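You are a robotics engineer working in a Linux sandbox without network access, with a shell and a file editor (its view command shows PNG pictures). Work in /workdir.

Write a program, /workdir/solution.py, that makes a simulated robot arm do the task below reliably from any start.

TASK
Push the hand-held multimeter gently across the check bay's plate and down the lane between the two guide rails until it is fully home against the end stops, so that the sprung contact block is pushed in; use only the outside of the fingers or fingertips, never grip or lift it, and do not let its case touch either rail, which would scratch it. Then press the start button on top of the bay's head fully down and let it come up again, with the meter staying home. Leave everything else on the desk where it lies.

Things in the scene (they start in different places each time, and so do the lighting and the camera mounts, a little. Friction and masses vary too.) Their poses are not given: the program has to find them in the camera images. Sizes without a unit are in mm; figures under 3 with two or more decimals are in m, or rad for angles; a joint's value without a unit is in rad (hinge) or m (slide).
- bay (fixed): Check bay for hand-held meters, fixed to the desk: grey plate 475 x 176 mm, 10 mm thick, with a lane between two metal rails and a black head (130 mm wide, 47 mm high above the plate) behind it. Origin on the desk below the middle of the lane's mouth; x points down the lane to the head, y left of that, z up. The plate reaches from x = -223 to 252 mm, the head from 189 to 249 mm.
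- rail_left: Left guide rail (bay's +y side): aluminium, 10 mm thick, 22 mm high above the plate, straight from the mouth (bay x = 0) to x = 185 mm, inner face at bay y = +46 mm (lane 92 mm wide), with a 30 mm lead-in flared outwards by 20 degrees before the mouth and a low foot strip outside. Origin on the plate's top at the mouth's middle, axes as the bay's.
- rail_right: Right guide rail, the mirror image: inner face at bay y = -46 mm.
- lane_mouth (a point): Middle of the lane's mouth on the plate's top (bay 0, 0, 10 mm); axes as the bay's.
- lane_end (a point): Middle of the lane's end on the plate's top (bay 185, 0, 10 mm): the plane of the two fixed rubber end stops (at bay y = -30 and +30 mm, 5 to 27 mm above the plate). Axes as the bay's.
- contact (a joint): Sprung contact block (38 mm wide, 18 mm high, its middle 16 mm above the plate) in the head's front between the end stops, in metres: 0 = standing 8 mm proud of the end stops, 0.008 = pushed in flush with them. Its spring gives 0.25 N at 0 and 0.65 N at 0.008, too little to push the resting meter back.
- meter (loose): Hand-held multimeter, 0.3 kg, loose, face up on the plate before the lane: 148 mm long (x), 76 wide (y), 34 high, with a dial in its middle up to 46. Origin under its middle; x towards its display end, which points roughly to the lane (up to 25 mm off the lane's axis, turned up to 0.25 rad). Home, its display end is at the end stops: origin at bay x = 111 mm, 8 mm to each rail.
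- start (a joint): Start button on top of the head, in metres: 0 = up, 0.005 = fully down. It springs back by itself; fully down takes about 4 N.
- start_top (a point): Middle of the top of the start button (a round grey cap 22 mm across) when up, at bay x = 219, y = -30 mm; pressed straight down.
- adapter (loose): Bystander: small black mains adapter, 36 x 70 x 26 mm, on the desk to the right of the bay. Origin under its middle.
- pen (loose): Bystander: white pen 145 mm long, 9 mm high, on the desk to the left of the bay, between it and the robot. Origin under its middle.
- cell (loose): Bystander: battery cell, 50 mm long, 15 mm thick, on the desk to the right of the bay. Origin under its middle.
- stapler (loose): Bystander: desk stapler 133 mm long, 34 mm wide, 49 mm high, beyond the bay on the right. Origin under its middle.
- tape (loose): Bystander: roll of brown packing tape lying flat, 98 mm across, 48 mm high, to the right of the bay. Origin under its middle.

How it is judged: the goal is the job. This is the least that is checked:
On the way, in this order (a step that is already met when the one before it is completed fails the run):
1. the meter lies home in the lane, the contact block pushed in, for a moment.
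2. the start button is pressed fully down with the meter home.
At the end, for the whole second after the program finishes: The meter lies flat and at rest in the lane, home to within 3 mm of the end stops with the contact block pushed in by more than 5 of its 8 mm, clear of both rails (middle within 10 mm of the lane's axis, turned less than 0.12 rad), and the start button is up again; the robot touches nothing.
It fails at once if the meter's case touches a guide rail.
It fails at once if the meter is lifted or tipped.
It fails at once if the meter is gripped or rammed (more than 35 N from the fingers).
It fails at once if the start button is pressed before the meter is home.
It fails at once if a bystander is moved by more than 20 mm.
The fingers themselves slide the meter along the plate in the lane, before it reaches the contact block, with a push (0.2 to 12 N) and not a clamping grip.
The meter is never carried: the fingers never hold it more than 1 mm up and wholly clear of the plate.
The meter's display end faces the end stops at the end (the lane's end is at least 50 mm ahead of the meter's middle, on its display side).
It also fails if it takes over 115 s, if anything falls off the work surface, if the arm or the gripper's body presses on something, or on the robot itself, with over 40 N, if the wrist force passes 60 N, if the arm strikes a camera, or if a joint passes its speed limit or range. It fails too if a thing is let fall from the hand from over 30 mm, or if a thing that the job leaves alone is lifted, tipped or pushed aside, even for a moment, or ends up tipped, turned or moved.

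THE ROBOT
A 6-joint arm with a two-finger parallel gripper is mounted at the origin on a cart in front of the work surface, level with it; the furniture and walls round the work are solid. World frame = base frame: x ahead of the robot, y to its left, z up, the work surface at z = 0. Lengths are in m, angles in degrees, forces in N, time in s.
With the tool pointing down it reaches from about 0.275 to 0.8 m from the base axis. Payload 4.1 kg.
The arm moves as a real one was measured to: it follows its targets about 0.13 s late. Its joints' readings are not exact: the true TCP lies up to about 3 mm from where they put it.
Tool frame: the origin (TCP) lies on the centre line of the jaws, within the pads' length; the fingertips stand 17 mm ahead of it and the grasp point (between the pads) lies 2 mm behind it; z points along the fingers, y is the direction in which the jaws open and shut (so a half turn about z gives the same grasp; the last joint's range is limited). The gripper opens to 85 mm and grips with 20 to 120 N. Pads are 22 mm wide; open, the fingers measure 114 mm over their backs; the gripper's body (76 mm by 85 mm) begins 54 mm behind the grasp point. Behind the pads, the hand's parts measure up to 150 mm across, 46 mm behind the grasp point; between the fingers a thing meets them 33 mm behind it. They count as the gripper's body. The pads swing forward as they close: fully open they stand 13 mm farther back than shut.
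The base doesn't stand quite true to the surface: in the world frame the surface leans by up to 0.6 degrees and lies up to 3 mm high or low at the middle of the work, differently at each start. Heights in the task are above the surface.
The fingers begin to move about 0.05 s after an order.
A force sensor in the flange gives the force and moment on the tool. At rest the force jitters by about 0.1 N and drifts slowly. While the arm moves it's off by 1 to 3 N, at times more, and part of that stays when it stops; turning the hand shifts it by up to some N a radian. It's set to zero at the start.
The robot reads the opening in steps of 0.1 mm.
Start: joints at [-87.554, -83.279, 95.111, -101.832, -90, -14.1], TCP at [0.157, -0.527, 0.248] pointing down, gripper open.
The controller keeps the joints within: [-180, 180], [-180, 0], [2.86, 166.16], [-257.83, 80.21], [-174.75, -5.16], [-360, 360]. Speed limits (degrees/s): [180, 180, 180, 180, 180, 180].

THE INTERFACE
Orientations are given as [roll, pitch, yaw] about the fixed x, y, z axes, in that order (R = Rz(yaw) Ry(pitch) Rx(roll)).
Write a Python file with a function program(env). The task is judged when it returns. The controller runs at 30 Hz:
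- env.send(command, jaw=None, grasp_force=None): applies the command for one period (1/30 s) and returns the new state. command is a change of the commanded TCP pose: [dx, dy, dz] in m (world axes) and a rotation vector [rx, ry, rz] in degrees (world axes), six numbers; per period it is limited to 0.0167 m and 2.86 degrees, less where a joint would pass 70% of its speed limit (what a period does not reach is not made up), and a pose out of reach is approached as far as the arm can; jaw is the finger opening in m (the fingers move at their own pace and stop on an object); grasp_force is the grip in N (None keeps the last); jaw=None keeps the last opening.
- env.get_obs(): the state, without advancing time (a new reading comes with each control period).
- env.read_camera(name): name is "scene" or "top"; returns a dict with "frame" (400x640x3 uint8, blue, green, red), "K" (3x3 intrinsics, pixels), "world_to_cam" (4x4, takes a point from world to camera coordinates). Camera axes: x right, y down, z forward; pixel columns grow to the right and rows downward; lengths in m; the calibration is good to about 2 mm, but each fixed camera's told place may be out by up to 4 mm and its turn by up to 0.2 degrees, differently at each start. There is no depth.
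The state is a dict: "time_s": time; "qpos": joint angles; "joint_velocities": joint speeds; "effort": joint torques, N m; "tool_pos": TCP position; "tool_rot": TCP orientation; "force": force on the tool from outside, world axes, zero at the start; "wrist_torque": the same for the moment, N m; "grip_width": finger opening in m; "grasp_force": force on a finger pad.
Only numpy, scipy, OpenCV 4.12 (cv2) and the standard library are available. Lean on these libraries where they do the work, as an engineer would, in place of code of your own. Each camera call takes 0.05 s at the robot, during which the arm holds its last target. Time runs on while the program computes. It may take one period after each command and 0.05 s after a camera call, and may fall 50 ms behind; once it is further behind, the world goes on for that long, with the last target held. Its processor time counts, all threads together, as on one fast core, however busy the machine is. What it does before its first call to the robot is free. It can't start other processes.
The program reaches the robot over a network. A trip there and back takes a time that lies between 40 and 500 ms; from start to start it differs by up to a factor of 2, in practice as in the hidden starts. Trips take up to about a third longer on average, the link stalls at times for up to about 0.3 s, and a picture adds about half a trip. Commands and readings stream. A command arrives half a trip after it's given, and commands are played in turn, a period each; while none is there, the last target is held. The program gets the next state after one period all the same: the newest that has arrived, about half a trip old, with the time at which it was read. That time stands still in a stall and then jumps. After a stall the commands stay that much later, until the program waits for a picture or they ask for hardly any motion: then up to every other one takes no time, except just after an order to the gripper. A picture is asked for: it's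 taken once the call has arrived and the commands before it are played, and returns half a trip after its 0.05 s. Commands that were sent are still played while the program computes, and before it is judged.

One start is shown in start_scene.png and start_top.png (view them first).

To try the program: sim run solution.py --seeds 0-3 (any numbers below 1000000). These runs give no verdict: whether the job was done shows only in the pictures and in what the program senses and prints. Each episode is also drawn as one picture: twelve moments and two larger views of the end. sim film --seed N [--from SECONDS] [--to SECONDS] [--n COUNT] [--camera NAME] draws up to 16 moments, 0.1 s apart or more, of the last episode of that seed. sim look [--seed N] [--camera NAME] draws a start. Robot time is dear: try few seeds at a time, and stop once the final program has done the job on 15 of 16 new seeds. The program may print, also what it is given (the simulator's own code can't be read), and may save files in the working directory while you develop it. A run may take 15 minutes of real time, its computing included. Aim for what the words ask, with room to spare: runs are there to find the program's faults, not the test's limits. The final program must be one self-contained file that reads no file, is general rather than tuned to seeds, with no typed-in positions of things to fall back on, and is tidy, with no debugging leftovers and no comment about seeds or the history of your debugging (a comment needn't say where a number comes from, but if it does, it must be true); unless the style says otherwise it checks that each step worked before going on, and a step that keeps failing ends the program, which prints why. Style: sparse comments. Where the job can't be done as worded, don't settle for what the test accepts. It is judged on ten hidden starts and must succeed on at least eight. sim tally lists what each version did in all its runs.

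View /workdir/start_scene.png

View /workdir/start_top.png

```bash
cd /workdir; ls -la; sim --help; sim run --help; sim look --help; sim film --help; nproc; python3 -c "import cv2, scipy; print(cv2.__version__)"
```

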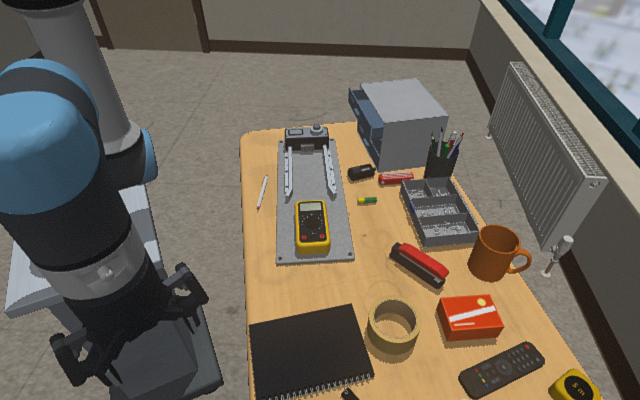

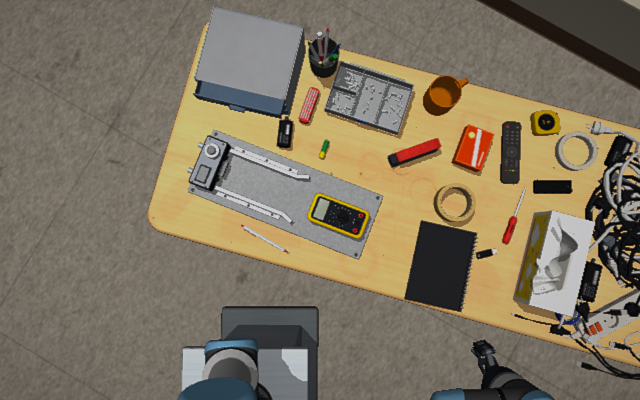

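```text
total 796
drwxr-xr-x  3 agent agent   4096 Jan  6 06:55 .
drwxr-xr-x 23 root  root    4096 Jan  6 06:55 ..
drwxr-xr-x  2 agent agent   4096 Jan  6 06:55 pics
-rw-r--r--  1 agent agent 423016 Jan  1  1970 start_scene.png
-rw-r--r--  1 agent agent 375900 Jan  1  1970 start_top.png
usage: sim [-h] {run,look,film,tally} ...

positional arguments:
  {run,look,film,tally}

options:
  -h, --help            show this help message and exit
usage: sim run [-h] [--seeds SEEDS] [--film] program

positional arguments:
  program

options:
  -h, --help     show this help message and exit
  --seeds SEEDS
  --film
usage: sim look [-h] [--seed SEED] [--camera CAMERA]

options:
  -h, --help       show this help message and exit
  --seed SEED
  --camera CAMERA
usage: sim film [-h] [--seed SEED] [--from START] [--to STOP] [--n N]
                [--camera CAMERA]

options:
  -h, --help       show this help message and exit
  --seed SEED
  --from START
  --to STOP
  --n N
  --camera CAMERA
4
4.12.0
```

```bash
cd /workdir; mkdir -p dev; cat > dev/cap.py <<'E'
import numpy as np, pickle, os, time
def program(env):
    d={}
    o=env.get_obs(); print(o)
    for n in ("top","scene"):
        d[n]=env.read_camera(n); print(n,d[n]["K"],d[n]["world_to_cam"],np.linalg.inv(d[n]["world_to_cam"])[:3,3], env.get_obs()["time_s"])
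    d["top2"]=env.read_camera("top")
    print(np.abs(d["top2"]["frame"].astype(int)-d["top"]["frame"]).mean())
    k=int(abs(d["top"]["world_to_cam"][0,3])*1e7)
    print("id",k)
    pickle.dump(d,open(f"/workdir/dev/cap_{k}.pkl","wb"))
E
time sim run dev/cap.py --seeds 0-3; ls -la dev pics; sim look --seed 4; ls pics
```

```text
seed 0: ran (2.53 s)
  peaks (forces smoothed over 0.04 s; joint_speed as a share of its limit): {'wrist_N': 0.02, 'joint_speed': 0.0}
  printed:
    {'time_s': 0.0, 'qpos': array([ -87.55390986,  -83.27941552,   95.11145236, -101.83155975,
            -90.00021046,  -14.1009497 ]), 'joint_velocities': array([ 0.06836389, -0.05922025, -0.15962947, -0.09286108, -0.14178696,
            0.0168249 ]), 'effort': array([-8.32225845e-02, -2.77897371e+01, -2.27153262e+01, -2.52775878e+00,
            1.06901285e-03,  1.43938813e-03]), 'tool_pos': array([ 0.15664237, -0.52720068,  0.24830186]), 'tool_rot': array([ 1.79999912e+02,  5.13988903e-04, -7.34529602e+01]), 'force': array([0., 0., 0.]), 'wrist_torque': array([-4.54392508e-05, -6.39344776e-04,  3.86746304e-04]), 'grasp_force': 0.0, 'grip_width': 0.085396}
    top [[535.9105303    0.         318.34482539]
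     [  0.         535.9105303  192.54738286]
     [  0.           0.           1.        ]] [[ 0.00409433 -0.99998488 -0.00367206 -0.18529434]
     [-0.99595486 -0.00374816 -0.08977675  0.56165027]
     [ 0.08976162  0.00402479 -0.99595515  1.34269171]
     [ 0.          0.          0.          1.        ]] [ 0.43961479 -0.18859043  1.38700344] 0.2667
    scene [[384.64939804   0.         328.55716395]
     [  0.         384.64939804 200.3355107 ]
     [  0.           0.           1.        ]] [[ 0.88685588 -0.46128916 -0.026438   -0.56721557]
     [-0.32592108 -0.58399273 -0.74345675  0.10626622]
     [ 0.32750894  0.66795569 -0.66826125  0.91596875]
     [ 0.          0.          0.          1.        ]] [ 0.23768491 -0.81141823  0.67611471] 0.6667
    0.49825911458333333
    id 1852943
seed 1: ran (2.42 s)
  peaks (forces smoothed over 0.04 s; joint_speed as a share of its limit): {'wrist_N': 0.02, 'joint_speed': 0.0}
  printed:
    {'time_s': 0.0, 'qpos': array([ -87.55390986,  -83.27941552,   95.11076481, -101.83224729,
            -90.00021046,  -14.10026216]), 'joint_velocities': array([-0.03699365,  0.03242546, -0.14289026, -0.0155789 ,  0.17900235,
            0.14517944]), 'effort': array([ 2.45756296e-01, -2.80192813e+01, -2.26794877e+01, -2.51748686e+00,
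            1.85785391e-02,  3.36536760e-03]), 'tool_pos': array([ 0.15664268, -0.52720779,  0.24830886]), 'tool_rot': array([ 1.79999577e+02, -8.19680374e-04, -7.34536477e+01]), 'force': array([0., 0., 0.]), 'wrist_torque': array([0.00741037, 0.00493996, 0.00279231]), 'grasp_force': 0.0, 'grip_width': 0.085396}
    top [[535.9105303    0.         318.34482539]
     [  0.         535.9105303  192.54738286]
     [  0.           0.           1.        ]] [[-0.01929569 -0.99978675  0.00735699 -0.19294404]
     [-0.99819106  0.01884478 -0.05709181  0.53475842]
     [ 0.056941   -0.00844531 -0.99834182  1.35232754]
     [ 0.          0.          0.          1.        ]] [ 0.45306521 -0.19155948  1.38203496] 0.25
    scene [[384.64939804   0.         328.55716395]
     [  0.         384.64939804 200.3355107 ]
     [  0.           0.           1.        ]] [[ 0.8845977  -0.46626615 -0.00909824 -0.59057319]
     [-0.31918712 -0.59110586 -0.74075195  0.12251721]
     [ 0.34000954  0.65817151 -0.67171704  0.8911469 ]
     [ 0.          0.          0.          1.        ]] [ 0.25852716 -0.78947115  0.68398024] 0.6333
    0.5078203125
    id 1929440
seed 2: ran (2.32 s)
  peaks (forces smoothed over 0.04 s; joint_speed as a share of its limit): {'wrist_N': 0.02, 'joint_speed': 0.0}
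  printed:
    {'time_s': 0.0, 'qpos': array([ -87.55322231,  -83.27941552,   95.11145236, -101.83155975,
            -90.00021046,  -14.10026216]), 'joint_velocities': array([-0.04665467, -0.08073961,  0.06116253,  0.08355272,  0.05980024,
           -0.11407841]), 'effort': array([-1.59820987e-01, -2.77463556e+01, -2.27235096e+01, -2.52976986e+00,
           -1.82524378e-03, -2.55537552e-03]), 'tool_pos': array([ 0.1566487 , -0.5271988 ,  0.24830186]), 'tool_rot': array([ 1.79999912e+02,  5.13987848e-04, -7.34529602e+01]), 'force': array([0., 0., 0.]), 'wrist_torque': array([-0.00011376,  0.00107656,  0.00081183]), 'grasp_force': 0.0, 'grip_width': 0.085396}
    top [[535.9105303    0.         318.34482539]
     [  0.         535.9105303  192.54738286]
     [  0.           0.           1.        ]] [[-0.02903657 -0.99950824 -0.011839   -0.17958689]
     [-0.99572008  0.0299621  -0.08742878  0.55112775]
     [ 0.08774051  0.0092497  -0.99610042  1.36639355]
     [ 0.          0.          0.          1.        ]] [ 0.42366632 -0.20865025  1.40712349] 0.275
    scene [[384.64939804   0.         328.55716395]
     [  0.         384.64939804 200.3355107 ]
     [  0.           0.           1.        ]] [[ 0.89065016 -0.45468182  0.00259596 -0.57895289]
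     [-0.30416536 -0.60003643 -0.73989169  0.08662657]
     [ 0.33797297  0.65819505 -0.672721    0.91621192]
     [ 0.          0.          0.          1.        ]] [ 0.23233842 -0.81430641  0.68195222] 0.5833
    0.50159375
    id 1795868
seed 3: ran (2.33 s)
  peaks (forces smoothed over 0.04 s; joint_speed as a share of its limit): {'wrist_N': 0.03, 'joint_speed': 0.0}
  printed:
    {'time_s': 0.0, 'qpos': array([ -87.55322231,  -83.27941552,   95.11076481, -101.83155975,
            -89.99952291,  -14.10026216]), 'joint_velocities': array([-0.10480299,  0.08560578, -0.01575018,  0.09561987, -0.0673294 ,
           -0.08099111]), 'effort': array([-3.15761945e-01, -2.79212254e+01, -2.26979814e+01, -2.51848083e+00,
           -1.31967728e-02, -4.78830915e-04]), 'tool_pos': array([ 0.15665195, -0.52720271,  0.24830766]), 'tool_rot': array([-1.79999589e+02, -3.20346658e-04, -7.34529602e+01]), 'force': array([0., 0., 0.]), 'wrist_torque': array([-0.00583377,  0.00091373,  0.00444723]), 'grasp_force': 0.0, 'grip_width': 0.085396}
    top [[535.9105303    0.         318.34482539]
     [  0.         535.9105303  192.54738286]
     [  0.           0.           1.        ]] [[-0.01251229 -0.99989302 -0.00757559 -0.18749225]
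     [-0.99648252  0.01309672 -0.0827711   0.54473704]
     [ 0.08286146  0.00651329 -0.99653979  1.36085561]
     [ 0.          0.          0.          1.        ]] [ 0.4277125  -0.2034701   1.39981488] 0.2417
    scene [[384.64939804   0.         328.55716395]
     [  0.         384.64939804 200.3355107 ]
     [  0.           0.           1.        ]] [[ 0.90557485 -0.42328606  0.02762425 -0.57103925]
     [-0.26160312 -0.60856182 -0.74914373  0.08725281]
     [ 0.33391316  0.67117913 -0.66183123  0.91137699]
     [ 0.          0.          0.          1.        ]] [ 0.23562361 -0.80031144  0.68431718] 0.6167
    0.5059895833333333
    id 1874922
4 run
dev:
total 9020
drwxr-xr-x 2 agent agent    4096 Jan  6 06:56 .
drwxr-xr-x 4 agent agent    4096 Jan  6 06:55 ..
-rw-r--r-- 1 agent agent     502 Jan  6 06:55 cap.py
-rw-r--r-- 1 agent agent 2305166 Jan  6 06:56 cap_1795868.pkl
-rw-r--r-- 1 agent agent 2305166 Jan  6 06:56 cap_1852943.pkl
-rw-r--r-- 1 agent agent 2305166 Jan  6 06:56 cap_1874922.pkl
-rw-r--r-- 1 agent agent 2305166 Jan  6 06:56 cap_1929440.pkl

pics:
total 8
drwxr-xr-x 2 agent agent 4096 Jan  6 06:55 .
drwxr-xr-x 4 agent agent 4096 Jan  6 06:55 ..
picture: /workdir/pics/look_1.png
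look_1.png

real	0m17.813s
user	0m0.057s
sys	0m0.008s
```

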